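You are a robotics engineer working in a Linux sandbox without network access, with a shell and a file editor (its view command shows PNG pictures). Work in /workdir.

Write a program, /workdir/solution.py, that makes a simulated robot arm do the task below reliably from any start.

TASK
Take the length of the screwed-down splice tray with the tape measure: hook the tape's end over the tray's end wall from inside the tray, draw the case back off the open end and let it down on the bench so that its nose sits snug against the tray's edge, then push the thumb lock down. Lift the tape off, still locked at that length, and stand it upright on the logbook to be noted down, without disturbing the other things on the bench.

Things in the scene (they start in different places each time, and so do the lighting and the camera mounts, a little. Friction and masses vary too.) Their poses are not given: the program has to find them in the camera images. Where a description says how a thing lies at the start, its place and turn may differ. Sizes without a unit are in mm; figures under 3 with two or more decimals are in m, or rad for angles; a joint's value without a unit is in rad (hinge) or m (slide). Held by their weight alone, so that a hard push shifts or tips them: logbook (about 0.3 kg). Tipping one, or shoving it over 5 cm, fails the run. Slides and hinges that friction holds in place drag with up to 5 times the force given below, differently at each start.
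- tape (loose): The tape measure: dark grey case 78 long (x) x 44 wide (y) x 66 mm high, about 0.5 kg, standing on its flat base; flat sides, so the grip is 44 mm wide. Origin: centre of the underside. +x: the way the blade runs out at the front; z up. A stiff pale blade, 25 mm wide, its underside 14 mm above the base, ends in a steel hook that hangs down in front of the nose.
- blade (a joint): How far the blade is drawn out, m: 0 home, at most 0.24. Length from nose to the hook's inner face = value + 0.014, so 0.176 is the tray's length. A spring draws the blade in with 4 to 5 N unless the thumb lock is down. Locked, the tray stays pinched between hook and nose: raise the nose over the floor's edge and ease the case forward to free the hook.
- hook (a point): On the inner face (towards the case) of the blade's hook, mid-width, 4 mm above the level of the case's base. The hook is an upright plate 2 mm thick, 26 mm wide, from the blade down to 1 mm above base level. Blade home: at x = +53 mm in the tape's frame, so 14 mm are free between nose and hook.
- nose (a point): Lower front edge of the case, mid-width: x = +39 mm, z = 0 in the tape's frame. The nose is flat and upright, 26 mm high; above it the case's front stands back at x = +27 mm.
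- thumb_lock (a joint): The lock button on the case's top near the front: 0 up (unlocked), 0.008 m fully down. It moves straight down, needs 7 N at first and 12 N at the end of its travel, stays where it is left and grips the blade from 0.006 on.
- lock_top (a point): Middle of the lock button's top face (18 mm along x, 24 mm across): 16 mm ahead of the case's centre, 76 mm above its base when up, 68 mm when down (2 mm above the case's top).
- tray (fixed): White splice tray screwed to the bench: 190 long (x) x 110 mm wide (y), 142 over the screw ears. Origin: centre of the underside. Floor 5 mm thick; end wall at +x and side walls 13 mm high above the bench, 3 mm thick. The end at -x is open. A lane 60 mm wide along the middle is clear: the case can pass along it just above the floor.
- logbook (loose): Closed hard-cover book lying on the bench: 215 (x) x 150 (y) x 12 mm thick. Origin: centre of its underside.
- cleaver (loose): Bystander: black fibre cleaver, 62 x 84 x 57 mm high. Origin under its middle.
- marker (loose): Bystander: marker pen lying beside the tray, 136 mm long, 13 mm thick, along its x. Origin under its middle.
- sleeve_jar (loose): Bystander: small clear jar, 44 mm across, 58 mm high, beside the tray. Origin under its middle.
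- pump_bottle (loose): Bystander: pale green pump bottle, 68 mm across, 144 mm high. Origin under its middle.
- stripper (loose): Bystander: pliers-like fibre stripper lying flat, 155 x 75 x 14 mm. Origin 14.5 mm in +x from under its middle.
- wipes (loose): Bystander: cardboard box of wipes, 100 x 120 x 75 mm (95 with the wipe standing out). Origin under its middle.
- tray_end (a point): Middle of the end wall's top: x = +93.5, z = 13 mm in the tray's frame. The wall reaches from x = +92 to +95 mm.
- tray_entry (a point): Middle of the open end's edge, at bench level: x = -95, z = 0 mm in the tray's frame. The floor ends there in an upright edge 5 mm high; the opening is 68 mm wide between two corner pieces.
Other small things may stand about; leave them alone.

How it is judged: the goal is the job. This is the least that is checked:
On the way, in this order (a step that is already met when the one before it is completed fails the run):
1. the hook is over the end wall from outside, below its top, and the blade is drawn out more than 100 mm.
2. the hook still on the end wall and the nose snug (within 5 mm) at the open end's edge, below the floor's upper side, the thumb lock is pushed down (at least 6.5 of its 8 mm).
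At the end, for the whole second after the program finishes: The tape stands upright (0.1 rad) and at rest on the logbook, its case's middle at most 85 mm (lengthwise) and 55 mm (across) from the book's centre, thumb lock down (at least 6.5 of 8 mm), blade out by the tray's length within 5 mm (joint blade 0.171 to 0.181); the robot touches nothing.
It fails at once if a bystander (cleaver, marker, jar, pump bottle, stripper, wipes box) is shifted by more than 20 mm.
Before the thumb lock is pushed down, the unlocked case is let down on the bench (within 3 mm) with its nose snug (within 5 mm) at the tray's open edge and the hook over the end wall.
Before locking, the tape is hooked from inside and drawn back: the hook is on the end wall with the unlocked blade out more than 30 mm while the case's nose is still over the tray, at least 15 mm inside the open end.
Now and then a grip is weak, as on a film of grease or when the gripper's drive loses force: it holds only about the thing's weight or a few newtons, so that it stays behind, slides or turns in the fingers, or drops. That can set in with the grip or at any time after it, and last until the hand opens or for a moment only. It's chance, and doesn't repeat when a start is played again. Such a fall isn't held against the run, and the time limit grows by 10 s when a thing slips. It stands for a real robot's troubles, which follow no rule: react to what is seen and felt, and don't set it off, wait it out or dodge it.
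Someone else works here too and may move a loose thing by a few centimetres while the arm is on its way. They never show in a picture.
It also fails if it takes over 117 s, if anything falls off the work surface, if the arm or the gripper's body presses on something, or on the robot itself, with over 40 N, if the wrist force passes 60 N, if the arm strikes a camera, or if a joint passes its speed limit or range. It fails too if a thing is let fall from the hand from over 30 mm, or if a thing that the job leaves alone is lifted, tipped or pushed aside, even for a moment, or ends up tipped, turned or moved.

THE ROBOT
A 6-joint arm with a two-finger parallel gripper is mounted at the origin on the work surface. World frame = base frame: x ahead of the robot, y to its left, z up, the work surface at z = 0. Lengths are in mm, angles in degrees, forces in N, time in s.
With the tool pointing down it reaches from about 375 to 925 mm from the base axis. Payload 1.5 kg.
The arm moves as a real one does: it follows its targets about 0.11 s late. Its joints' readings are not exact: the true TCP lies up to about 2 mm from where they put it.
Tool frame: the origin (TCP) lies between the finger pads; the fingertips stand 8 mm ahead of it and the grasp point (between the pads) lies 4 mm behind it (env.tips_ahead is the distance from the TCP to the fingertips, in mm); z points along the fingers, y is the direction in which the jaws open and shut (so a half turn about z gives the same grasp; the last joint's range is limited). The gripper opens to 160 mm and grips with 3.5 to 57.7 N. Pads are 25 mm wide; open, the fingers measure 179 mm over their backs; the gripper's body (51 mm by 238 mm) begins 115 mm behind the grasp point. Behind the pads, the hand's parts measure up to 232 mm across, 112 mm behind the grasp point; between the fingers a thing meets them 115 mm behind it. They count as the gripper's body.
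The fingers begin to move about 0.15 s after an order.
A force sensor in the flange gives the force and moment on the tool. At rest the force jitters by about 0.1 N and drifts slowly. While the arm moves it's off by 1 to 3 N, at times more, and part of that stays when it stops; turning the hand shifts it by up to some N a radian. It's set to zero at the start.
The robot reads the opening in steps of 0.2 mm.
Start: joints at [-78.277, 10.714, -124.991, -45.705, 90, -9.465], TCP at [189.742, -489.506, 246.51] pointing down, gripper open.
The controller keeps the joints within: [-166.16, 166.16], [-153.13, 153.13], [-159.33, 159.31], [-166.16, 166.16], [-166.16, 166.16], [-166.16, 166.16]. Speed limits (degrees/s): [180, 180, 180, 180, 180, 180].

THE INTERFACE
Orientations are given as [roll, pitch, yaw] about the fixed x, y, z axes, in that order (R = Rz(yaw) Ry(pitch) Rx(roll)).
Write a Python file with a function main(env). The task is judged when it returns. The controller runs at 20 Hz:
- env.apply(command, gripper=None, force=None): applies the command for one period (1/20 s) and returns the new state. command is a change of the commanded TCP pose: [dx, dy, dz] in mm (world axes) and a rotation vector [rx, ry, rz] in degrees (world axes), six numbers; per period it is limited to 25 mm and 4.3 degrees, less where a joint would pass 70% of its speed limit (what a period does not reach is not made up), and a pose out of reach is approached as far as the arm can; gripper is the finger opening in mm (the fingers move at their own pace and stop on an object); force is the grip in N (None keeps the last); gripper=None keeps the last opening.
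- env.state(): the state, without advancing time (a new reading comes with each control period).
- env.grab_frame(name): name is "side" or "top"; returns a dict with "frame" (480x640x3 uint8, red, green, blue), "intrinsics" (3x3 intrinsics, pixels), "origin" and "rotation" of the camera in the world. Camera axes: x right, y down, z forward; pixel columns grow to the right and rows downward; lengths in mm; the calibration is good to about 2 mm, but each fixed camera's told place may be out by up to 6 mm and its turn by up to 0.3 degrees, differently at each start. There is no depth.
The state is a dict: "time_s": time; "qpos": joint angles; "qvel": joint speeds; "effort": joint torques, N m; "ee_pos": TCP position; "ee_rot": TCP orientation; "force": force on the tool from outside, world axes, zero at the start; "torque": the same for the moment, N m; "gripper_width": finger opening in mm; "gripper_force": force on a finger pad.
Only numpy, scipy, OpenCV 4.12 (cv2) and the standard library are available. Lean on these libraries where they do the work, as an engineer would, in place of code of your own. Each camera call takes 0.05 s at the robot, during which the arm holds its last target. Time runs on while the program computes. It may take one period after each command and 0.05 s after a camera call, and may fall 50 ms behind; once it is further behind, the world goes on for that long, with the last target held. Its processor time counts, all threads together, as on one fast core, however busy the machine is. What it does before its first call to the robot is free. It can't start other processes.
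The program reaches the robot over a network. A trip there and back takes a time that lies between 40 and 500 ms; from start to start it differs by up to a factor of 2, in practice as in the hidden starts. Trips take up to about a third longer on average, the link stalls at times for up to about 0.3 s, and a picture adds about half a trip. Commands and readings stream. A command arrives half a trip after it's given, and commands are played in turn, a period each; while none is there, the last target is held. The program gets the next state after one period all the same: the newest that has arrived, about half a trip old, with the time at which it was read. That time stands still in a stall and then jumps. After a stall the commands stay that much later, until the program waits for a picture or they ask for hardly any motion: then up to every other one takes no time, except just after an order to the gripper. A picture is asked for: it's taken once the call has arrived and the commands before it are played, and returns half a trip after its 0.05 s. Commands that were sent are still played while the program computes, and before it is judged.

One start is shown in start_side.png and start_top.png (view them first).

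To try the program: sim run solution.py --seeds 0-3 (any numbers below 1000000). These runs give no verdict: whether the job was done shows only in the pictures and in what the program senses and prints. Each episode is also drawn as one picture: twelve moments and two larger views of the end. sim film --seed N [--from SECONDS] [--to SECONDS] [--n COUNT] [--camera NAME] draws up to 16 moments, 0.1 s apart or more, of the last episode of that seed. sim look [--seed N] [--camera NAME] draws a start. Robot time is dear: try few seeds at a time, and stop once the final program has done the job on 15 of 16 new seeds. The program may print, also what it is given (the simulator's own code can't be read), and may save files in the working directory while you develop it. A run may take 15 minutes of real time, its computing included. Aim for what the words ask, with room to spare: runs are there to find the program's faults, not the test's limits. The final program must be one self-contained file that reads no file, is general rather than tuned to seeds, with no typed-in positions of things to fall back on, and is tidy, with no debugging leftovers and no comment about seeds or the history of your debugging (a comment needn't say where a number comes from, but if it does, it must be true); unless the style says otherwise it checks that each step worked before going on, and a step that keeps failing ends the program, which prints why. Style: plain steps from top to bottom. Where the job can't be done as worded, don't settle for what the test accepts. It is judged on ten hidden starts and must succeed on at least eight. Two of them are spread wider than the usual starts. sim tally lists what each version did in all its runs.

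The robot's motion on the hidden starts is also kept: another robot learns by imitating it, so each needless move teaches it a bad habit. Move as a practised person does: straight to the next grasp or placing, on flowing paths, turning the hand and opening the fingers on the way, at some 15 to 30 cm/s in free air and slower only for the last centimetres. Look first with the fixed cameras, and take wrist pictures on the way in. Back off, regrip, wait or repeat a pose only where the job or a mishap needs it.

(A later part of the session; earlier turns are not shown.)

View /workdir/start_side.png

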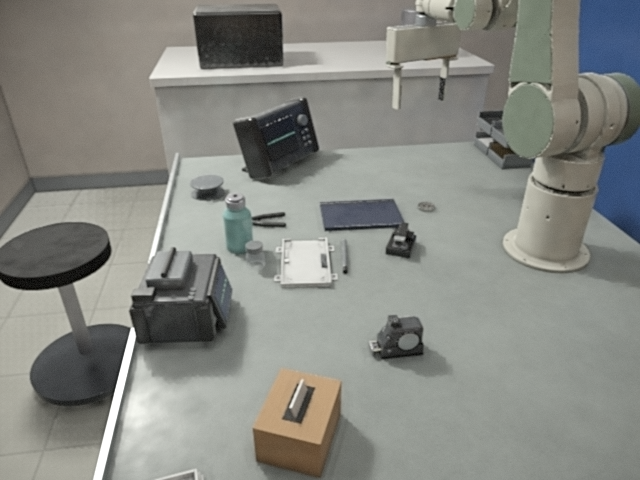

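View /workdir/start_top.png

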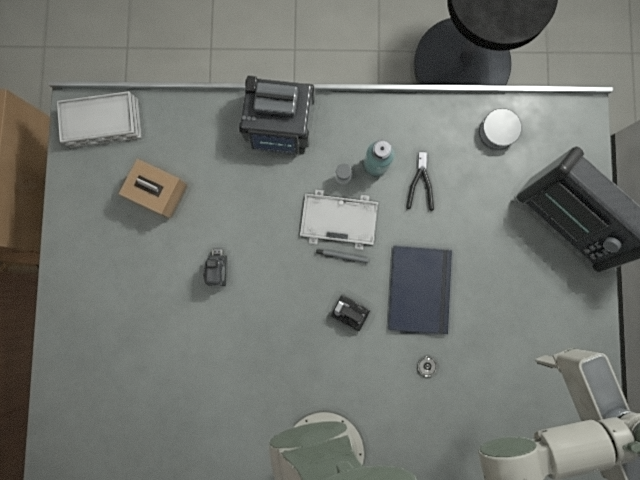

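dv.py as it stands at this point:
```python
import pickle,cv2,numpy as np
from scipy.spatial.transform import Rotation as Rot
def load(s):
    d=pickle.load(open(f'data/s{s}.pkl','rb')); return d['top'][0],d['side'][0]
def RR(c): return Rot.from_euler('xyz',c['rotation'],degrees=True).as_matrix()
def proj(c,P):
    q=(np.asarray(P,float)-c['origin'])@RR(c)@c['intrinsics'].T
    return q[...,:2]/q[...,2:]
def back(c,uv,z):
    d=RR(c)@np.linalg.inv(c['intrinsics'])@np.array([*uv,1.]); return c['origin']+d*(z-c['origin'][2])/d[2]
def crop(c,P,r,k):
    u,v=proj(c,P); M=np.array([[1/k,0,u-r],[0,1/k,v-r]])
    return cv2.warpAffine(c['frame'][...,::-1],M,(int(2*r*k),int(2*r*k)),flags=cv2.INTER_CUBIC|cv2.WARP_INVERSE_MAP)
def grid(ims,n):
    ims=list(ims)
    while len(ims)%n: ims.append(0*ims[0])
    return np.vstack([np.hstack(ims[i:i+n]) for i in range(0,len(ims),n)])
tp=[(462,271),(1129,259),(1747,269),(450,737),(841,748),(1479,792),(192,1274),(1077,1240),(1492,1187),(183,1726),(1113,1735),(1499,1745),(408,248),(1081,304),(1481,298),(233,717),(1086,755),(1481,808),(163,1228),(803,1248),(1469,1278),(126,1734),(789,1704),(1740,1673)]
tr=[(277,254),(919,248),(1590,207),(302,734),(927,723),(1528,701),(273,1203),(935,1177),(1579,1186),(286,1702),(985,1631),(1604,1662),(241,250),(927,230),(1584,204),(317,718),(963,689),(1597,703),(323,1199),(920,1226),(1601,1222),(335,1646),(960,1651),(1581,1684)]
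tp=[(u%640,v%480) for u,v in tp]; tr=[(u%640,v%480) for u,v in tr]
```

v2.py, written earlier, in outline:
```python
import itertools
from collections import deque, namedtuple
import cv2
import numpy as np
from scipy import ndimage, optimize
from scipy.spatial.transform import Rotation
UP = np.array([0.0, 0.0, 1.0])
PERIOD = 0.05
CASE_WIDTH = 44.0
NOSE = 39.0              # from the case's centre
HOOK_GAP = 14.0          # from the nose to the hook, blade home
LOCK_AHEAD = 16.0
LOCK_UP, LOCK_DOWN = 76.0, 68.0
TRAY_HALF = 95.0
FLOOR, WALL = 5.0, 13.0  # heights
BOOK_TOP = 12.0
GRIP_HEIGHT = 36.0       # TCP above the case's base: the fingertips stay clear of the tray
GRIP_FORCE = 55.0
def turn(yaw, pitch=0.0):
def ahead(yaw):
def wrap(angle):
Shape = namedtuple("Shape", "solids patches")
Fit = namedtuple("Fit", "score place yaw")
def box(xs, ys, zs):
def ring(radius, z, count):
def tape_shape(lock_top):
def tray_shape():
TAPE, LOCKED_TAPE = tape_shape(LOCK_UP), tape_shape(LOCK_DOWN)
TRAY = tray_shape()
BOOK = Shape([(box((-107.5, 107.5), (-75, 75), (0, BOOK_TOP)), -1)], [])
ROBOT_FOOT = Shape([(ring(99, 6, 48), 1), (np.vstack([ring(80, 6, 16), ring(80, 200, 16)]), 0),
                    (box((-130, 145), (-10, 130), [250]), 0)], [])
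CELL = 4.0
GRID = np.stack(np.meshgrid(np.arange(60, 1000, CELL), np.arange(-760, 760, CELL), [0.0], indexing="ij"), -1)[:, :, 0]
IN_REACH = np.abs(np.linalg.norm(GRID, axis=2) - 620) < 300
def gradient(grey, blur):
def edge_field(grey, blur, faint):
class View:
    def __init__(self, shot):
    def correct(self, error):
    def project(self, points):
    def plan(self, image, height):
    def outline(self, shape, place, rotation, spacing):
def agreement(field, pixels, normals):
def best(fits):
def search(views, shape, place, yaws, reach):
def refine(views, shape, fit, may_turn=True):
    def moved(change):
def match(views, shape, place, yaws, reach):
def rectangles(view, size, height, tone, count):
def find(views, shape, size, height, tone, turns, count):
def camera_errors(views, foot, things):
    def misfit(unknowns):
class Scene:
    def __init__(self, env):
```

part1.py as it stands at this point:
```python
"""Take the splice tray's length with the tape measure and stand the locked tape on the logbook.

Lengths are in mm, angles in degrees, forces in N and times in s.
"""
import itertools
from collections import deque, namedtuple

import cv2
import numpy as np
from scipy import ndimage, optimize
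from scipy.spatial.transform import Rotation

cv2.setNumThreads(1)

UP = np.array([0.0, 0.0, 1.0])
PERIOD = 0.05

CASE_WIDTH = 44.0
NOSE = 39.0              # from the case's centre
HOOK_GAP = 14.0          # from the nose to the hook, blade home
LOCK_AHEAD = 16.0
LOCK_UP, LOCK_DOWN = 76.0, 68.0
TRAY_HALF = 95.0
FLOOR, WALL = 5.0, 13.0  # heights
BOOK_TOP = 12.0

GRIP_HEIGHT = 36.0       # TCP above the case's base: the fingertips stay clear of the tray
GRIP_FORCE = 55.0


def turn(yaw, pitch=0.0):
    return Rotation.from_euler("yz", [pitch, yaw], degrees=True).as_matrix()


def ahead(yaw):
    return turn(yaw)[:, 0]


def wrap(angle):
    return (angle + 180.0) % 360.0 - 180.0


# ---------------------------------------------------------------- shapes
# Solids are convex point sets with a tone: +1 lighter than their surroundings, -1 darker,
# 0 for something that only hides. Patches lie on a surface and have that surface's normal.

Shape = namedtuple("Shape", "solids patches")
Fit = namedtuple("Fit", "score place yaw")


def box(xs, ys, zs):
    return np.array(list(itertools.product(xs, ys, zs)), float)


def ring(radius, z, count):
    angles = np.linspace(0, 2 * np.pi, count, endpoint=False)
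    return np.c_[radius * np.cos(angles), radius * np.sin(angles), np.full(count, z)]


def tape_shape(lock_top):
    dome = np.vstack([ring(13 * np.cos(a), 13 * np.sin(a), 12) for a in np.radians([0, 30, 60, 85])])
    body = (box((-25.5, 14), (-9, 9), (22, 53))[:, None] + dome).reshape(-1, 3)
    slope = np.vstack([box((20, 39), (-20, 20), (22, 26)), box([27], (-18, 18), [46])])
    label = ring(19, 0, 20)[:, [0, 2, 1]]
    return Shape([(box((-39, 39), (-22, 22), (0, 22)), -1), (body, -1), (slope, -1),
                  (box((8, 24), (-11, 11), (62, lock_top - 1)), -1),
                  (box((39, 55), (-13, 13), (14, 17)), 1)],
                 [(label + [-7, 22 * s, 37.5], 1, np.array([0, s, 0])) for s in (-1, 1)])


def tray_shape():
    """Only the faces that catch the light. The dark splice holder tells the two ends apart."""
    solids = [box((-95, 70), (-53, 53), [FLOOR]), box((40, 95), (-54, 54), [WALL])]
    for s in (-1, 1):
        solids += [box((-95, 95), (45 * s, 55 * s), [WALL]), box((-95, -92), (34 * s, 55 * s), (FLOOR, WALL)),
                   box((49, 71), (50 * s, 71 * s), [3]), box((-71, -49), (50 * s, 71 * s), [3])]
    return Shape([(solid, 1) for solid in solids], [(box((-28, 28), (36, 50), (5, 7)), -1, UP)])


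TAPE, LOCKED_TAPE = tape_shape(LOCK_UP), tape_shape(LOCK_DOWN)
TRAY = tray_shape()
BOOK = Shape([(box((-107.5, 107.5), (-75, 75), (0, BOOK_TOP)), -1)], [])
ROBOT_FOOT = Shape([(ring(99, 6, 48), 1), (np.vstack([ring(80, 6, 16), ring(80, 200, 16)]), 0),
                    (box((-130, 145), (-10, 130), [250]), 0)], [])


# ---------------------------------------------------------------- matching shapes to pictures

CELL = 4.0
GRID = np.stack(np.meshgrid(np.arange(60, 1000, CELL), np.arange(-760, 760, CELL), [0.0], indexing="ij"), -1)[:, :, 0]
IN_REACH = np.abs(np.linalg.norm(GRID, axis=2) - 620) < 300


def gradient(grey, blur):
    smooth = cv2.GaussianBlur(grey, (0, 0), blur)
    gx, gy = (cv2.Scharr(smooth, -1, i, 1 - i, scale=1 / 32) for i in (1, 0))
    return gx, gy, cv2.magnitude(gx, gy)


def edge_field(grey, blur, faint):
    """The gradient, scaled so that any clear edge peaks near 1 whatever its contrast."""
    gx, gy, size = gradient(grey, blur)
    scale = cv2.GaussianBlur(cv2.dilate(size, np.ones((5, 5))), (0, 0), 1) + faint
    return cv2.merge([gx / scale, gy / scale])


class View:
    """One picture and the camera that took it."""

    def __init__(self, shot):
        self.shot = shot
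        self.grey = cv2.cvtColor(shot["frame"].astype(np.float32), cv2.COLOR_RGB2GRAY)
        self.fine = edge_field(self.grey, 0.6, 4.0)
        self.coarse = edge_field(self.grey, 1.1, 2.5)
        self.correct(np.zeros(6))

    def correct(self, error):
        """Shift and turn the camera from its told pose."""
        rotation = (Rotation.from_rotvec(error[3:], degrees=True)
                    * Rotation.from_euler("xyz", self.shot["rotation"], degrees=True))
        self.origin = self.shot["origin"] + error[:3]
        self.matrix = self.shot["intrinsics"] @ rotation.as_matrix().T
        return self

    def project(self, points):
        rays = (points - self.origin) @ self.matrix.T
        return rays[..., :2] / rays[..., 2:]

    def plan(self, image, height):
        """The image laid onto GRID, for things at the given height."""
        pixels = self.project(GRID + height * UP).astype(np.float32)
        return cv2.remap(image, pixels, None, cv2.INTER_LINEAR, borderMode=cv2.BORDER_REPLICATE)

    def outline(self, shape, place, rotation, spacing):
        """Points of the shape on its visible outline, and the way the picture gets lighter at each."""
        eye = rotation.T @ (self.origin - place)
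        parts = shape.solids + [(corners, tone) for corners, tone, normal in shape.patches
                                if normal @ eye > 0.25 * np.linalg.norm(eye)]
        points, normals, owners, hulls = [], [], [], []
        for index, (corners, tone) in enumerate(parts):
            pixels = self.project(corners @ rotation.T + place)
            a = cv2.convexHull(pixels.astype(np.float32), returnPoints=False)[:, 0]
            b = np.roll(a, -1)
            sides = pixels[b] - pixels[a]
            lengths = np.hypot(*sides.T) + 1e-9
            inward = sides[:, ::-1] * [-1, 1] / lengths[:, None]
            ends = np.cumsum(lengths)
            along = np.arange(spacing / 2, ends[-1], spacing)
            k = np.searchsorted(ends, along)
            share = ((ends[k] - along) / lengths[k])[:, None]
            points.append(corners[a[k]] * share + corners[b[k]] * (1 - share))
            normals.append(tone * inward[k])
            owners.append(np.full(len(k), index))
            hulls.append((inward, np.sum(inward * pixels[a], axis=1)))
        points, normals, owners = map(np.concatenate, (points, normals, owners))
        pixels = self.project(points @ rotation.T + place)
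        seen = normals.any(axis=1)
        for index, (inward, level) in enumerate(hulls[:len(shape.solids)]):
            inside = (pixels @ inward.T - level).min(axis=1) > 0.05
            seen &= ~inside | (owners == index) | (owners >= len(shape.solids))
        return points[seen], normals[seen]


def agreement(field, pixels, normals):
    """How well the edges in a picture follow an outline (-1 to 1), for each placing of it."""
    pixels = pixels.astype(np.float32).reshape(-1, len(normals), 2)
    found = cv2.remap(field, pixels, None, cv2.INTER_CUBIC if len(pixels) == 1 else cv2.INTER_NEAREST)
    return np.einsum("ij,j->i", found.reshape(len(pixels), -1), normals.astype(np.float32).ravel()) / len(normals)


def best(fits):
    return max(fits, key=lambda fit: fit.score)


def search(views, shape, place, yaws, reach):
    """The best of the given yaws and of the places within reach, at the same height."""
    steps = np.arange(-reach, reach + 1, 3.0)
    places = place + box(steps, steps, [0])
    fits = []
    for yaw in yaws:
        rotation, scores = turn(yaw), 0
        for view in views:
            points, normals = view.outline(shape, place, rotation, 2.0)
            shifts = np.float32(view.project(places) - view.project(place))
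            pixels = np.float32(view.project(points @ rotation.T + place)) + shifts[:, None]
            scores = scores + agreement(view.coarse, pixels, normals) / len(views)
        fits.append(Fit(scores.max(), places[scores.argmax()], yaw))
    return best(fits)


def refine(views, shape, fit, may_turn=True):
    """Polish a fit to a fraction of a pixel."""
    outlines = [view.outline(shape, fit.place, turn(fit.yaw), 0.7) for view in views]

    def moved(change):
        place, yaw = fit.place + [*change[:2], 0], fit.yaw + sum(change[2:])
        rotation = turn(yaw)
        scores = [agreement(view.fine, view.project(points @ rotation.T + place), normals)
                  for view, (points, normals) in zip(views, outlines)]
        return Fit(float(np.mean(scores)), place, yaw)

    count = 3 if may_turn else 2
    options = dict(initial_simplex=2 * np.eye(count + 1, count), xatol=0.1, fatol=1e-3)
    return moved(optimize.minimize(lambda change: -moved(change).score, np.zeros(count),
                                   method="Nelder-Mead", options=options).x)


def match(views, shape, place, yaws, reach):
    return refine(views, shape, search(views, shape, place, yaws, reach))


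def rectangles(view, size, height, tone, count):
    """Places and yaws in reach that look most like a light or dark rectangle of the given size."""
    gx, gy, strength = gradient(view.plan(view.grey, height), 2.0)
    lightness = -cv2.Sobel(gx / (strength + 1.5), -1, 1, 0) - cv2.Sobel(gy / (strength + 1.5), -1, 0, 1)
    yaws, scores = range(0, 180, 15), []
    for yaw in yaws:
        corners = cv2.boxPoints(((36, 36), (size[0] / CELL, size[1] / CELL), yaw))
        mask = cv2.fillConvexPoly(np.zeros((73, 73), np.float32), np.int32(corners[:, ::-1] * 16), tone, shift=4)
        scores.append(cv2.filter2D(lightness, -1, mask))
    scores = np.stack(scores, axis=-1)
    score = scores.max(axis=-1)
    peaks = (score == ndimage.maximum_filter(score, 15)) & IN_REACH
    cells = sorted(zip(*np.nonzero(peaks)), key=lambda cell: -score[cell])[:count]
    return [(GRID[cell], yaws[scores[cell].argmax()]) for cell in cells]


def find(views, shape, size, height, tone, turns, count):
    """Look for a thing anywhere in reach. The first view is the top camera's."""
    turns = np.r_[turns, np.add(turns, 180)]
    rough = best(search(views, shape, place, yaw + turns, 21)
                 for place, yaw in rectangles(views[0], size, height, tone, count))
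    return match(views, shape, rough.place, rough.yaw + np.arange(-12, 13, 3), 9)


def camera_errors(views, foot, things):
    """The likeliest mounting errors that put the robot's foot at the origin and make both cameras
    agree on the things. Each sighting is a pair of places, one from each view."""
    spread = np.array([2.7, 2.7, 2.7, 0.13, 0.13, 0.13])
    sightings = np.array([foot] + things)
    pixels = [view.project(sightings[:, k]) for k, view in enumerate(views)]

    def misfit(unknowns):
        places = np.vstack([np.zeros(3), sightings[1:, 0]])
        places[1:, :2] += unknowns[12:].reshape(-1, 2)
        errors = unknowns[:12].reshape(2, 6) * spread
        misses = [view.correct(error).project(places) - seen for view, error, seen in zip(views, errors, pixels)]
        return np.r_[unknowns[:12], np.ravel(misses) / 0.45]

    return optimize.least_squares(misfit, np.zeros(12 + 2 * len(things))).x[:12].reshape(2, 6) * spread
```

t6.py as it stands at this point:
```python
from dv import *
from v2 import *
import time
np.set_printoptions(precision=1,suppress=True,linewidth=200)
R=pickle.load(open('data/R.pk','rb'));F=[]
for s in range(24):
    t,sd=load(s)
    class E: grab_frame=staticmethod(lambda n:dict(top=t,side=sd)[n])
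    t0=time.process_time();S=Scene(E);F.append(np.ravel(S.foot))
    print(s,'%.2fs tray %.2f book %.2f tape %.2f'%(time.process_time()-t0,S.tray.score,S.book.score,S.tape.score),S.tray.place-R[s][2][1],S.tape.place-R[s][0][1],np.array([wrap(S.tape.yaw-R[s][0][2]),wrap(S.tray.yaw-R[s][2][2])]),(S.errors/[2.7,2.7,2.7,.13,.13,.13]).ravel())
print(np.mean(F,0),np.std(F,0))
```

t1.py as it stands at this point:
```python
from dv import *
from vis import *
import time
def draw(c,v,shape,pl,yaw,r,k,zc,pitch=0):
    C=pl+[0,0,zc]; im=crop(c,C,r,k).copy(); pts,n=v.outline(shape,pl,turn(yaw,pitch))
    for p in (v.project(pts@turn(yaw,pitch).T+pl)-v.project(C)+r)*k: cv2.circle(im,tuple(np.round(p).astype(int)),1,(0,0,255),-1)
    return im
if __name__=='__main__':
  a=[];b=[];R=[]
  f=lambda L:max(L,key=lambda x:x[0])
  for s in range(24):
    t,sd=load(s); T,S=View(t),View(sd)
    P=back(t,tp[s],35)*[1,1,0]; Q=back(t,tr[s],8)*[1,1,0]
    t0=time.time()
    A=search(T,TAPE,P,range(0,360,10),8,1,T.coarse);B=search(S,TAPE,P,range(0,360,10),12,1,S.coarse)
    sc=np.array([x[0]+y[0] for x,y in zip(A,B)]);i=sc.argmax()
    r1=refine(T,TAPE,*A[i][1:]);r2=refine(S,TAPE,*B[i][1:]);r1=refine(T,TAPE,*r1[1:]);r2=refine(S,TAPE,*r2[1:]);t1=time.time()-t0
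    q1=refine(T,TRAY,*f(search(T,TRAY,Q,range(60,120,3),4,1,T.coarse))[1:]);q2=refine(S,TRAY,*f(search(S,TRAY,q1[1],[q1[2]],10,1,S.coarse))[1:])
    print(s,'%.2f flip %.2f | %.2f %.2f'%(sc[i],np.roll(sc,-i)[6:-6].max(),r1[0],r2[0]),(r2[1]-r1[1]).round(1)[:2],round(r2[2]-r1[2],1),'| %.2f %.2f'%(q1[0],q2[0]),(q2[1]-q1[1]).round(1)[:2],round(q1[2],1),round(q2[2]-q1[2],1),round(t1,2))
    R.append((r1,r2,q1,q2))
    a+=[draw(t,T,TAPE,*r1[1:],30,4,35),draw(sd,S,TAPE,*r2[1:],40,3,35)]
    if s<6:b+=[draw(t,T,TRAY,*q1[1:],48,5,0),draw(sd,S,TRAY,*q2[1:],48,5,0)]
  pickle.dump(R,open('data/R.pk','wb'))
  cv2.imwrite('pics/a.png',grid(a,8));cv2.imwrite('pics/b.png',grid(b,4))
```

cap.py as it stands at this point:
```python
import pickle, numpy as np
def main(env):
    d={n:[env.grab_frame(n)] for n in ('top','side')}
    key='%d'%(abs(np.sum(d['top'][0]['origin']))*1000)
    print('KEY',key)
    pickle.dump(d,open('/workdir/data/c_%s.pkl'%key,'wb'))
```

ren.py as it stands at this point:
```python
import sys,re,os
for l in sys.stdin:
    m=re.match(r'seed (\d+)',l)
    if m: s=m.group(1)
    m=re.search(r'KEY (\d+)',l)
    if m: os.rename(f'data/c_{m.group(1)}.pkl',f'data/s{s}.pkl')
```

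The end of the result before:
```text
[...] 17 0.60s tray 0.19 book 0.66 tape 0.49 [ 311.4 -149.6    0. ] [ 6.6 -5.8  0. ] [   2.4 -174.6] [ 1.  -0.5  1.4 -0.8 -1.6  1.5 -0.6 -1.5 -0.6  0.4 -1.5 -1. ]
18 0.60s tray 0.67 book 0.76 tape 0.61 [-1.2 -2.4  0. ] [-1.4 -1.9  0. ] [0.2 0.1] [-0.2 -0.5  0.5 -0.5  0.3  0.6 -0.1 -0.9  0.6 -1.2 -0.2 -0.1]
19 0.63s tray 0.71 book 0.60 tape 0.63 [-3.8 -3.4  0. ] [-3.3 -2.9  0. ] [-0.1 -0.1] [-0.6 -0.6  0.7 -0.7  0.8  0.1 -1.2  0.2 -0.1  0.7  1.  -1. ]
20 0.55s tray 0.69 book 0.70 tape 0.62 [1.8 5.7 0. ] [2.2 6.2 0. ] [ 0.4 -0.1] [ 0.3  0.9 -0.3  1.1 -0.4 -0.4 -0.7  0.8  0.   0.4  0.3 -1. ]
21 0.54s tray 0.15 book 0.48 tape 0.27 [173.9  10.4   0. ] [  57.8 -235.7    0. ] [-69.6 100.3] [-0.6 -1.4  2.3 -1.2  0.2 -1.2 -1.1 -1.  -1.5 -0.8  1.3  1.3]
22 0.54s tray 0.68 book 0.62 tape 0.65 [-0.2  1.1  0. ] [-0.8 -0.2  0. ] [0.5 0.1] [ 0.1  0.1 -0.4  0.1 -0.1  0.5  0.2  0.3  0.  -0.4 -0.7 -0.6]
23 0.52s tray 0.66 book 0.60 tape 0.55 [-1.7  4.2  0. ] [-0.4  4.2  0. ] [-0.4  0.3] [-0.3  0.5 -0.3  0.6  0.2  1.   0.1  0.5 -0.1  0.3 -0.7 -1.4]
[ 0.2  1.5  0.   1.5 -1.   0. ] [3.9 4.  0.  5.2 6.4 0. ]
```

```bash
cd /workdir; sim run cap.py --seeds 24-63 > o.txt; python3 ren.py < o.txt
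cat > t7.py <<'E'
from dv import *
from v2 import *
np.set_printoptions(precision=1,suppress=True,linewidth=200)
R=pickle.load(open('data/R.pk','rb'));ims=[]
for s in range(24):
    t,sd=load(s);T=View(t)
    c=rectangles(T,(190,110),13,1,10);d=[np.linalg.norm(p-R[s][2][1]) for p,y in c];i=np.argmin(d);print(s,i,c[i][0]-R[s][2][1],round(c[i][1]-R[s][2][2]))
    if s in(17,21): ims+=[crop(t,R[s][2][1],60,4),crop(sd,R[s][2][1],60,4)]
cv2.imwrite('pics/c.png',grid(ims,4))
E
python3 t7.py
```

View /workdir/pics/c.png

```text
0 0 [-11.6   2.8   0. ] -10
1 0 [-6.8  3.9  0. ] -4
2 0 [-4.2 -1.   0. ] 1
3 0 [-25.5  -0.    0. ] -3
4 0 [-1.4 -0.9  0. ] -2
5 0 [-3.8  1.9  0. ] -6
6 0 [-18.4   1.9   0. ] -10
7 2 [11.  -4.6  0. ] -4
8 0 [-8.5 -2.2  0. ] 4
9 0 [ 0.1 -0.5  0. ] 4
10 0 [-8.8  3.4  0. ] -1
11 0 [-9.8  0.4  0. ] 4
12 0 [-2.1 -1.2  0. ] -2
13 0 [-17.5  -0.4   0. ] -5
14 0 [ 0.2 -1.5  0. ] 0
15 0 [-1.3 -2.9  0. ] 3
16 2 [-19.2  -1.7   0. ] 6
17 0 [-15.3   1.3   0. ] -10
18 0 [-0.4 -0.9  0. ] 2
19 0 [-1.9 -1.3  0. ] 3
20 0 [-5.6  0.6  0. ] -1
21 4 [-25.7   6.    0. ] 2
22 0 [ 1.4 -0.2  0. ] -6
23 0 [-1.1 -1.1  0. ] 1
```

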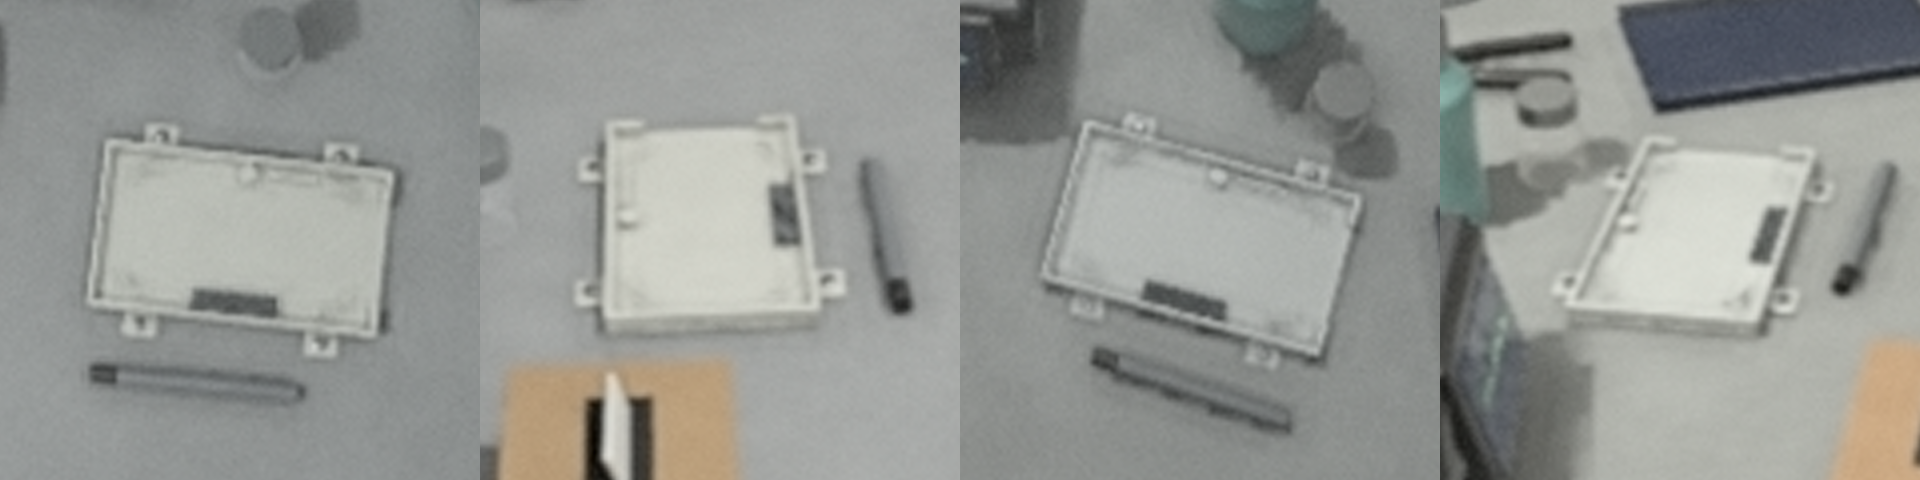

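```bash
cd /workdir; python3 - <<'E'
s=open('part1.py').read()
s=s[:s.index('def find(views')]+'''def find(views, shape, size, height, turns, count):
    """Look for a thing anywhere in reach, starting from the likeliest spots in the first view."""
    def both_ways(yaws):
        return np.r_[yaws, yaws + 180]

    spots = rectangles(views[0], size, height, shape.solids[0][1], count)
    rough = best(search(views, shape, place, both_ways(yaw + np.array(turns)), 12 + size[1] / 5) for place, yaw in spots)
    return match(views, shape, rough.place, both_ways(rough.yaw + np.arange(-12, 13, 2)), 15)


def sight(views, shape, place, yaw, reach):
    """Where each view by itself shows a thing."""
    fits = [refine([view], shape, search([view], shape, place, [yaw], reach), may_turn=False) for view in views]
    return place, [view.project(fit.place) for view, fit in zip(views, fits)]


def align(views, sightings):
    """Correct the cameras by the likeliest mounting errors that make them agree on the sightings
    and put the first of those, the robot's foot, where it is known to be."""
    spread = np.array([2.7, 2.7, 2.7, 0.13, 0.13, 0.13])
    places, pixels = map(np.array, zip(*sightings))

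    def misfit(unknowns):
        moved = places.copy()
        moved[1:, :2] += unknowns[12:].reshape(-1, 2)
        errors = unknowns[:12].reshape(2, 6) * spread
        misses = [view.correct(errors[k]).project(moved) - pixels[:, k] for k, view in enumerate(views)]
        return np.r_[unknowns[:12], np.ravel(misses) / 0.45]

    errors = optimize.least_squares(misfit, np.zeros(10 + 2 * len(places))).x[:12].reshape(2, 6) * spread
    for view, error in zip(views, errors):
        view.correct(error)
    return errors


class Failure(Exception):
    """The job can't go on."""


class Scene:
    """Where the tray, the logbook and the tape were last seen."""

    CAMERAS = ("top", "side")

    def __init__(self, env):
        self.env = env
        self.errors = np.zeros((2, 6))
        views = self.look(*self.CAMERAS)
        tray = find(views[:1], TRAY, (190, 110), WALL, range(-12, 13, 4), 7)
        if tray.score < 0.35:
            raise Failure("the tray is not to be seen")
        sightings = [sight(views, ROBOT_FOOT, np.zeros(3), 0, 21), sight(views, TRAY, tray.place, tray.yaw, 27)]
        align(views, sightings)
        tape = find(views, TAPE, (84, 52), 33, range(-30, 31, 15), 10)
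        if tape.score < 0.33:
            raise Failure("the tape measure is not to be seen")
        self.errors = align(views, sightings + [sight(views, TAPE, tape.place, tape.yaw, 9)])
        self.tray = match(views, TRAY, tray.place, [tray.yaw], 15)
        self.tape = refine(views, TAPE, tape)
        self.book = best(find([view], BOOK, (215, 150), BOOK_TOP, range(-8, 9, 4), 2) for view in views)
        if self.book.score < 0.45:
            raise Failure("the logbook is not to be seen")
        self.views = views

    def look(self, *names):
        shots = [self.env.grab_frame(name) for name in names]
        return [View(shot).correct(self.errors[self.CAMERAS.index(name)]) for name, shot in zip(names, shots)]
'''
open('part1.py','w').write(s)
E
cat > t6.py <<'E'
from dv import *
from part1 import *
import time
np.set_printoptions(precision=1,suppress=True,linewidth=200)
ims=[]
for s in range(64):
    t,sd=load(s)
    class E: grab_frame=staticmethod(lambda n:dict(top=t,side=sd)[n])
    t0=time.process_time()
    im=t['frame'][...,::-1].copy();ims.append(im[80:400,60:560])
    try:S=Scene(E)
    except Failure as e: print(s,e);continue
    print(s,'%.2fs tray %.2f book %.2f tape %.2f'%(time.process_time()-t0,S.tray.score,S.book.score,S.tape.score),S.tray.place[:2],round(S.tray.yaw%360),S.tape.place[:2],round(S.tape.yaw%360),S.book.place[:2],np.abs(S.errors/[2.7,2.7,2.7,.13,.13,.13]).max().round(1))
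    v=S.views[0]
    for sh,f in ((TRAY,S.tray),(BOOK,S.book),(TAPE,S.tape)):
        for p in v.project(v.outline(sh,f.place,turn(f.yaw),3)[0]@turn(f.yaw).T+f.place): im[int(p[1]+.5),int(p[0]+.5)]=(0,0,255)
    cv2.circle(im,tuple(v.project(f.place+80*ahead(f.yaw)).astype(int)),2,(0,255,255),-1);cv2.putText(im,str(s),(70,390),0,.7,(0,0,0),2)
cv2.imwrite('pics/a.png',grid(ims[24:44],4));cv2.imwrite('pics/b.png',grid(ims[44:],4))
E
python3 t6.py
```

View /workdir/pics/a.png

```text
0 0.98s tray 0.68 book 0.82 tape 0.59 [519.1 107.6] 71 [ 466.8 -372.3] 76 [555.6 327.7] 1.2
1 0.97s tray 0.67 book 0.76 tape 0.67 [539.  111.9] 94 [ 504.2 -439.5] 185 [512.4 309.1] 1.5
2 1.05s tray 0.65 book 0.85 tape 0.61 [646.1  19.8] 74 [ 481.3 -394.5] 44 [383.3 286.2] 1.3
3 1.01s tray 0.60 book 0.83 tape 0.64 [500.8  71.1] 93 [ 499.6 -316.6] 31 [515.  307.6] 0.5
4 1.03s tray 0.67 book 0.80 tape 0.58 [552.2 101. ] 77 [476.6 323. ] 50 [ 364.6 -365.3] 1.2
5 0.95s tray 0.72 book 0.82 tape 0.58 [603.6 184.7] 81 [365.8 308.4] 142 [ 361.  -271.2] 0.7
6 1.10s tray 0.64 book 0.85 tape 0.62 [553.2 117. ] 85 [370.4 319. ] 170 [ 527.7 -279.8] 0.8
7 1.09s tray 0.66 book 0.77 tape 0.65 [617.   91.7] 79 [ 464.6 -279.9] 185 [435.  481.7] 0.7
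8 1.02s tray 0.65 book 0.77 tape 0.47 [587.4  44.1] 101 [575.2 267.5] 16 [ 425.9 -306.9] 1.0
9 1.12s tray 0.66 book 0.80 tape 0.68 [504.9  95.8] 101 [446.  360.5] 124 [ 410.1 -315.3] 1.4
10 1.05s tray 0.62 book 0.77 tape 0.60 [670.3 -71.3] 76 [ 402.3 -416.6] 105 [432.5 357.8] 1.3
11 0.94s tray 0.64 book 0.81 tape 0.64 [608.8   5.2] 71 [391.6 285.2] 275 [ 588.4 -362.3] 1.3
12 0.93s tray 0.66 book 0.79 tape 0.62 [528.2 203. ] 77 [ 537.6 -240.1] 135 [431.1 420.4] 1.3
13 0.97s tray 0.68 book 0.85 tape 0.61 [577.1  94.3] 80 [ 381.  -310.9] 114 [342.5 410.7] 0.9
14 0.98s tray 0.65 book 0.72 tape 0.65 [629.2  38.6] 105 [380.2 298.2] 228 [ 481.  -409.9] 0.8
15 0.90s tray 0.67 book 0.80 tape 0.57 [549.8  25.6] 72 [547.1 244.3] 101 [ 406.1 -444. ] 0.8
16 1.06s tray 0.65 book 0.75 tape 0.63 [653.4   5.9] 84 [ 470.2 -309.6] 190 [456.8 393.9] 1.6
17 1.08s tray 0.64 book 0.84 tape 0.67 [593.8  28.6] 85 [308.  320.7] 349 [ 420.7 -371.6] 1.2
18 1.04s tray 0.67 book 0.78 tape 0.62 [535.2   6.7] 73 [450.5 423.8] 175 [ 408.2 -423.4] 1.1
19 0.98s tray 0.71 book 0.75 tape 0.65 [494.1  97.7] 72 [435.4 394.7] 97 [ 489.7 -348.5] 1.4
20 1.04s tray 0.69 book 0.79 tape 0.62 [487.6 -14.6] 91 [346.  322.6] 201 [ 405.9 -381.7] 1.1
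21 1.03s tray 0.56 book 0.82 tape 0.64 [659.  -55.3] 74 [427.6 480.6] 324 [ 580.  -300.5] 1.2
22 0.99s tray 0.68 book 0.77 tape 0.68 [630.3  17.5] 96 [490.3 458.4] 306 [ 464.9 -311.5] 0.6
23 1.04s tray 0.66 book 0.70 tape 0.56 [527.4  52.9] 74 [ 571.8 -368.8] 177 [428.5 507.5] 1.4
24 1.03s tray 0.72 book 0.81 tape 0.57 [667.8   0.3] 90 [ 553.3 -261.1] 342 [407.5 274.5] 1.4
25 0.97s tray 0.63 book 0.80 tape 0.58 [539.2 -74.2] 85 [ 447.3 -400.7] 253 [413.4 278.8] 0.8
26 1.01s tray 0.69 book 0.81 tape 0.70 [544.4  80.5] 98 [353.3 440.6] 352 [ 394.6 -320.6] 1.0
27 0.94s tray 0.65 book 0.59 tape 0.59 [650.5 -45. ] 83 [ 407.3 -294.8] 346 [532.4 467.4] 1.1
28 1.04s tray 0.66 book 0.72 tape 0.57 [526.8 136.8] 71 [ 477.2 -329.7] 35 [509.8 442.5] 0.4
29 1.00s tray 0.70 book 0.80 tape 0.62 [592.6  87.3] 81 [ 362.6 -262.1] 214 [349.9 256. ] 0.6
30 0.95s tray 0.66 book 0.66 tape 0.64 [685.9 -64.7] 94 [377.5 403.9] 211 [ 491.4 -319. ] 1.2
31 1.00s tray 0.67 book 0.68 tape 0.66 [567.2 -25.7] 89 [ 454.5 -482.6] 204 [355.6 446.7] 1.4
32 0.92s tray 0.60 book 0.82 tape 0.71 [651.  -20.3] 83 [547.  318.8] 253 [ 408.8 -335.6] 1.6
33 0.95s tray 0.71 book 0.76 tape 0.61 [530.1  34.3] 80 [ 470.2 -316.2] 174 [352.6 252.8] 0.8
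34 0.93s tray 0.64 book 0.80 tape 0.61 [680.7  48.9] 96 [396.2 399.8] 20 [ 335.  -259.8] 1.1
35 1.02s tray 0.59 book 0.80 tape 0.62 [517.5  54.4] 108 [355.5 358.6] 168 [ 370.7 -303. ] 0.5
36 1.03s tray 0.68 book 0.79 tape 0.62 [547.8  15.3] 86 [ 449.  -285.3] 160 [376.4 352.4] 0.7
37 1.03s tray 0.64 book 0.84 tape 0.63 [610.1 -28.8] 100 [549.3 403.9] 155 [ 383.7 -319.3] 0.4
38 0.94s tray 0.66 book 0.69 tape 0.64 [502.2 -48.6] 95 [459.6 434.2] 356 [ 409.1 -434.4] 0.8
39 0.94s tray 0.69 book 0.82 tape 0.62 [615.1 135.7] 82 [468.  288.4] 132 [ 422.5 -424.6] 0.7
40 0.98s tray 0.61 book 0.82 tape 0.69 [649.9 -13. ] 72 [375.  353.8] 11 [ 403. -444.] 1.4
41 0.95s tray 0.63 book 0.83 tape 0.63 [576.9 178.3] 103 [551.2 429.9] 231 [ 490.1 -408.4] 1.1
42 0.99s tray 0.59 book 0.81 tape 0.57 [671.2 -43.2] 98 [ 476.9 -406.4] 243 [498.4 372.3] 0.7
43 0.96s tray 0.63 book 0.85 tape 0.60 [518.5  14.1] 103 [ 463.8 -470.1] 84 [401.8 245.5] 0.9
44 1.09s tray 0.65 book 0.82 tape 0.64 [532.8  79.5] 109 [ 551.4 -414. ] 242 [521.9 405.4] 1.0
45 1.10s tray 0.63 book 0.82 tape 0.68 [497.5 168.1] 103 [404.1 439.8] 2 [ 493.3 -275.2] 1.0
46 1.06s tray 0.62 book 0.82 tape 0.59 [630.6 -52.5] 95 [ 435.9 -435.1] 97 [386.3 240.6] 0.6
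47 0.96s tray 0.65 book 0.81 tape 0.63 [510.6 -30.9] 74 [ 323.4 -353.8] 30 [450.  255.4] 1.2
48 1.06s tray 0.66 book 0.84 tape 0.64 [499.2 -39. ] 98 [357.5 365.7] 298 [ 484.4 -463. ] 1.1
49 1.05s tray 0.67 book 0.75 tape 0.53 [516.9 149.7] 95 [ 448.2 -295.1] 125 [503.5 392.8] 0.9
50 1.05s tray 0.62 book 0.64 tape 0.46 [607.1  84.9] 109 [ 454.7 -242.3] 251 [424.7 350.9] 1.4
51 0.94s tray 0.68 book 0.81 tape 0.66 [549.4  15. ] 79 [553.1 257. ] 305 [ 428.9 -477.2] 1.4
52 1.05s tray 0.63 book 0.70 tape 0.62 [583.6  61.6] 70 [ 423.7 -295.9] 349 [399.  328.8] 0.9
53 1.05s tray 0.68 book 0.69 tape 0.65 [562.6  -6.9] 107 [503.6 446.5] 167 [ 495.7 -294.4] 1.1
54 1.00s tray 0.63 book 0.82 tape 0.62 [569.5  49.2] 93 [475.2 322.8] 125 [ 554.3 -221.2] 1.3
55 0.92s tray 0.62 book 0.82 tape 0.64 [673.5  -6.3] 79 [358.1 383.5] 320 [ 421.9 -398.1] 1.6
56 0.91s tray 0.66 book 0.79 tape 0.65 [612.6  40.8] 99 [ 375.2 -308.5] 70 [478.  336.5] 1.3
57 0.96s tray 0.65 book 0.80 tape 0.62 [550.3 140.1] 84 [361.9 292.8] 169 [ 462.  -434.2] 0.8
58 0.95s tray 0.67 book 0.83 tape 0.61 [510.4 206.6] 78 [455.3 430. ] 42 [ 343.7 -259.2] 0.9
59 1.04s tray 0.66 book 0.84 tape 0.63 [518.4  40.4] 85 [481.9 401. ] 123 [ 436.3 -369.3] 0.6
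60 1.07s tray 0.65 book 0.69 tape 0.65 [557.1  74.1] 110 [ 559.2 -347.2] 167 [372.6 273.9] 1.3
61 1.05s tray 0.67 book 0.81 tape 0.67 [594.6 145.2] 98 [431.4 434.1] 268 [ 540.6 -326.2] 0.9
62 1.02s tray 0.65 book 0.82 tape 0.58 [668.4  43.9] 82 [511.2 408.7] 282 [ 418.6 -444.1] 1.4
63 1.03s tray 0.67 book 0.80 tape 0.57 [514.4 141.8] 90 [ 418.6 -360.6] 263 [316.3 306.5] 1.7
```

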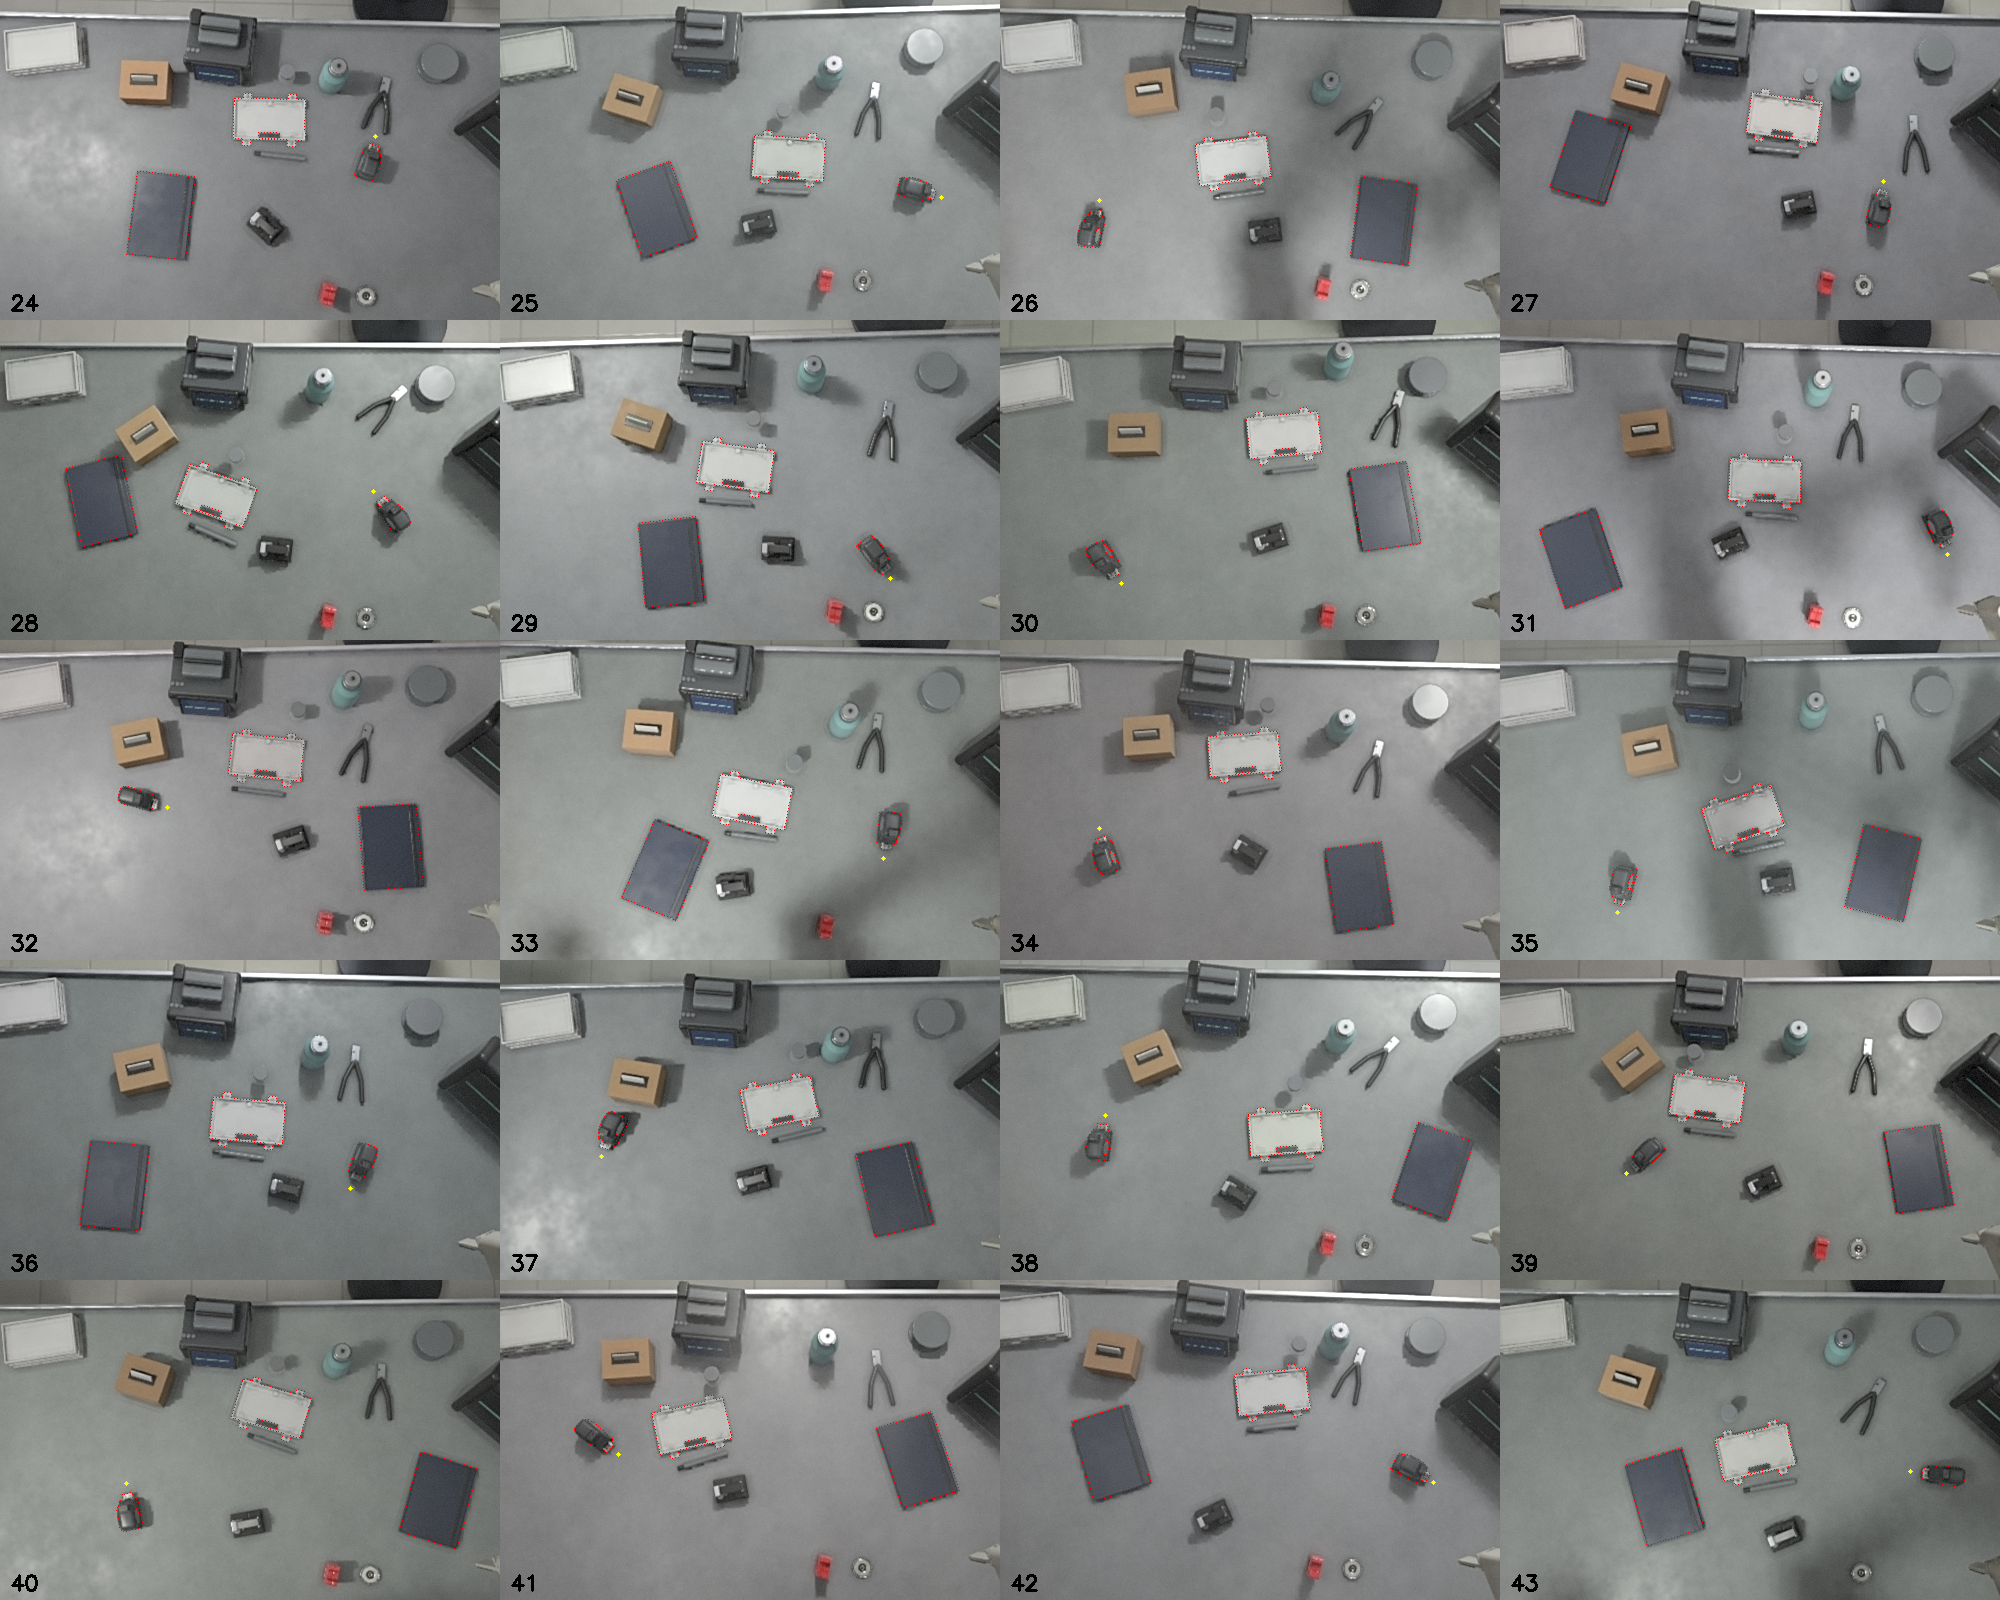

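```bash
cd /workdir; cat > log.py <<'E'


import pickle as _pk, builtins as _b
_main = main
_L = dict(rows=[], shots=[], notes=[])
def note(*a):
    t=_L['rows'][-1][0]['time_s'] if _L['rows'] else 0
    _L['notes'].append((t,a))
    with np.printoptions(precision=1,suppress=True): _b.print('%5.1f'%t,*[('%.2f'%x if isinstance(x,(float,np.floating)) else x) for x in a])
class _Env:
    def __init__(s,e): s.e=e; s.tips_ahead=e.tips_ahead; s.c=np.array([189.742,-489.506,246.51,0,0,-68.812])
    def state(s): return s.e.state()
    def apply(s,c,gripper=None,force=None):
        s.c=s.c+c; st=s.e.apply(c,gripper=gripper,force=force); _L['rows'].append((st,s.c,gripper)); return st
    def grab_frame(s,n):
        f=s.e.grab_frame(n); _L['shots'].append((n,f,s.e.state(),s.c)); return f
def main(env):
    try: _main(_Env(env))
    finally:
        key='%d'%(abs(np.sum(_L['shots'][0][1]['origin']))*1000); print('KEY',key)
        _pk.dump(_L,open('/workdir/data/c_%s.pkl'%key,'wb'))
E
sed -i "s#f'data/s{s}.pkl'#f'data/{sys.argv[1]}{s}.pkl'#" ren.py
cat > ex.py <<'E'


class Arm:
    def __init__(s,env):
        s.env=env; s.pos=np.array([189.742,-489.506,246.51]); s.yaw=-68.812; s.state=env.state()
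    def step(s,pos=None,yaw=None,**k):
        pos=s.pos if pos is None else pos; yaw=s.yaw if yaw is None else yaw
        s.state=s.env.apply(np.r_[pos-s.pos,0,0,yaw-s.yaw],**k); s.pos=np.array(pos); s.yaw=yaw
    def wait(s,t,**k):
        for i in range(int(t/PERIOD)): s.step(**k)
    def glide(s,legs,until=None,**k):
        path=[np.r_[s.pos,s.yaw]]
        for p,y,v in legs:
            g=np.r_[p,y];d=g-path[-1]; n=int(np.ceil(max(np.linalg.norm(d[:3])/v,abs(d[3])/75,1e-3)/PERIOD)); path+=list(np.linspace(path[-1],g,n+1)[1:])
        path=ndimage.uniform_filter1d(np.array([path[0]]*2+path+[path[-1]]*3),7,axis=0,mode='nearest')
        for p in path:
            s.step(p[:3],p[3],**k)
            if until and until(): return True
    def touch(s,d,dist,v,f):
        f0=s.state['force']
        r=s.glide([(s.pos+d*dist,s.yaw,v)],lambda:(f0-s.state['force'])@d>f); note('touch',r,s.pos,s.state['ee_pos']); s.wait(.8); note(s.state['force']-f0,s.state['ee_pos'])
def main(env):
    a=Arm(env);S=Scene(env);T=S.tape;R=S.tray;u=ahead(R.yaw);note(T,R)
    y=wrap(T.yaw+180);y2=wrap(R.yaw+180)
    a.glide([(T.place+UP*125,y,250)],gripper=85); a.wait(.5); v=S.look('top','side')
    a.glide([(T.place+UP*36,y,100)]);a.wait(.5);a.wait(1.2,gripper=20,force=55)
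    H=R.place+u*47.5
    a.glide([(T.place+UP*110,y,150),(H+UP*110,y2,250),(H+UP*58,y2,100)]);a.wait(1);v=S.look('top','side')
    f=match(v[1:],TAPE,a.state['ee_pos']-36*UP,[R.yaw],15);note(f,f.place-a.state['ee_pos'])
    a.touch(-UP,21,6,3)
    a.glide([(a.state['ee_pos']+1.8*UP,y2,30)]);a.wait(.5)
    a.glide([(a.pos-u*20,y2,20),(a.pos-u*189,y2,100)]);a.wait(.7);S.look('top','side')
    a.touch(-UP,11,6,3); a.glide([(a.state['ee_pos']+1*UP,y2,30)]);a.wait(.5)
    a.touch(u,16,6,3);a.glide([(a.state['ee_pos']-1*UP,y2,30)]);a.wait(.5)
    P=a.pos.copy();a.wait(.8,gripper=70)
    a.glide([(P+UP*60,y2,100)]);a.glide([(P+UP*60+u*16,y2,100)],gripper=0);a.wait(.7);S.look('top','side')
    a.touch(-UP,22,4,35);S.look('top','side')
    a.glide([(P+UP*60,y2,100)]);a.wait(.7,gripper=70);S.look('top','side')
    a.glide([(P,y2,100)]);a.wait(.4);a.wait(1,gripper=20)
    a.glide([(P+UP*7,y2,20)]);a.glide([(P+UP*7+u*4,y2,20)]);a.glide([(P+UP*70+u*4,y2,80)]);a.wait(.5);S.look('top','side')
    B=S.book.place
    a.glide([(B+UP*106,y2,200),(B+UP*58,y2,100)]);a.wait(.7);S.look('top','side');a.touch(-UP,15,6,3);a.wait(.8,gripper=80);a.glide([(B+UP*150,y2,150)]);S.look('top','side')
E
cat > pl.py <<'E'
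import sys,pickle,numpy as np,cv2
L=pickle.load(open(f'data/r{sys.argv[1]}.pkl','rb'));R=L['rows']
t=np.array([r[0]['time_s'] for r in R]);g=lambda k:np.array([r[0][k] for r in R]);c=np.array([r[1] for r in R])
t0,t1=(float(sys.argv[2]),float(sys.argv[3])) if len(sys.argv)>2 else (t[0],t[-1])
P=[('force',g('force'),-12,20),('torque',g('torque'),-1.5,1.5),('ee-cmd',g('ee_pos')-c[:,:3],-6,6),('z ee,cmd',np.c_[g('ee_pos')[:,2],c[:,2]],30,110),('tilt',np.c_[g('ee_rot')[:,0]%360-180,g('ee_rot')[:,1]],-1,1),('width,gf',np.c_[g('gripper_width'),g('gripper_force')],0,80)]
W,H=1800,220;out=[]
for n,y,lo,hi in P:
    im=np.full((H,W,3),255,np.uint8)
    for k in range(int(t0),int(t1)+1): x=int((k-t0)/(t1-t0)*W);cv2.line(im,(x,0),(x,H),(225,)*3);cv2.putText(im,str(k),(x,H-3),0,.4,0)
    for v in np.linspace(lo,hi,9)[1:]: yy=int((hi-v)/(hi-lo)*H);cv2.line(im,(0,yy),(W,yy),(215,)*3 if v<hi else (0,0,0));cv2.putText(im,'%g'%v,(0,yy+11),0,.4,0)
    for j in range(y.shape[1]): cv2.polylines(im,[np.int32(np.c_[(t-t0)/(t1-t0)*W,(hi-y[:,j])/(hi-lo)*H])],False,[(0,0,255),(0,150,0),(255,0,0)][j],1,cv2.LINE_AA)
    cv2.putText(im,n,(60,15),0,.5,0);out.append(im)
cv2.imwrite('pics/p.png',np.vstack(out))
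E
cat part1.py ex.py log.py > dev.py; time sim run dev.py --seeds 0-0 | tee o.txt; python3 ren.py r < o.txt; python3 pl.py 0
```

View /workdir/pics/p.png

```text
seed 0: ran (58.65 s, 0.88 s of it while the program computed)
  peaks (forces smoothed over 0.04 s; joint_speed as a share of its limit): {'wrist_N': 33.98, 'joint_speed': 0.29}
  printed:
      0.0 Fit(score=0.5917613506317139, place=array([ 466.8, -372.2,    0. ]), yaw=np.float64(76.01697309560944)) Fit(score=0.6794106960296631, place=array([519.2, 107.6,   0. ]), yaw=np.float64(70.54856759910483))
     11.7 Fit(score=0.5579925179481506, place=array([535.9, 152.9,  22.1]), yaw=np.float64(71.98592158067204)) [  0.8   0.6 -36. ]
     15.7 touch True [535.  152.4  39.4] [535.  152.4  41.5]
     16.4 [-18.1  -4.7  32.3] [535.2 152.4  41.3]
     23.5 touch True [472.3 -25.9  34.2] [472.3 -25.7  36.3]
     24.3 [-16.1   3.7  35.1] [472.4 -25.7  36.1]
     27.2 touch True [476.1 -15.4  37.1] [475.  -18.5  37.1]
     28.0 [-8.3 -9.7  6.8] [475.  -18.3  37.2]
     38.3 touch None [480.4  -3.2  74.2] [481.3  -3.3  76.3]
     39.1 [-8.   1.7 19.5] [481.5  -3.3  75.9]
     53.8 touch True [555.6 327.8  46.6] [555.6 327.7  48.7]
     54.6 [-6.3 -3.3 16.1] [557.  328.6  48.6]
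    KEY 1682356
seed 0 drawn, picture: /workdir/pics/film_66_0.png
1 run

real	1m11.580s
user	0m0.037s
sys	0m0.014s
Traceback (most recent call last):
  File "/workdir/pl.py", line 2, in <module>
    L=pickle.load(open(f'data/r{sys.argv[1]}.pkl','rb'));R=L['rows']
ModuleNotFoundError: No module named 'program'
```

```text
The path /workdir/pics/p.png does not exist. Please provide a valid path.
```

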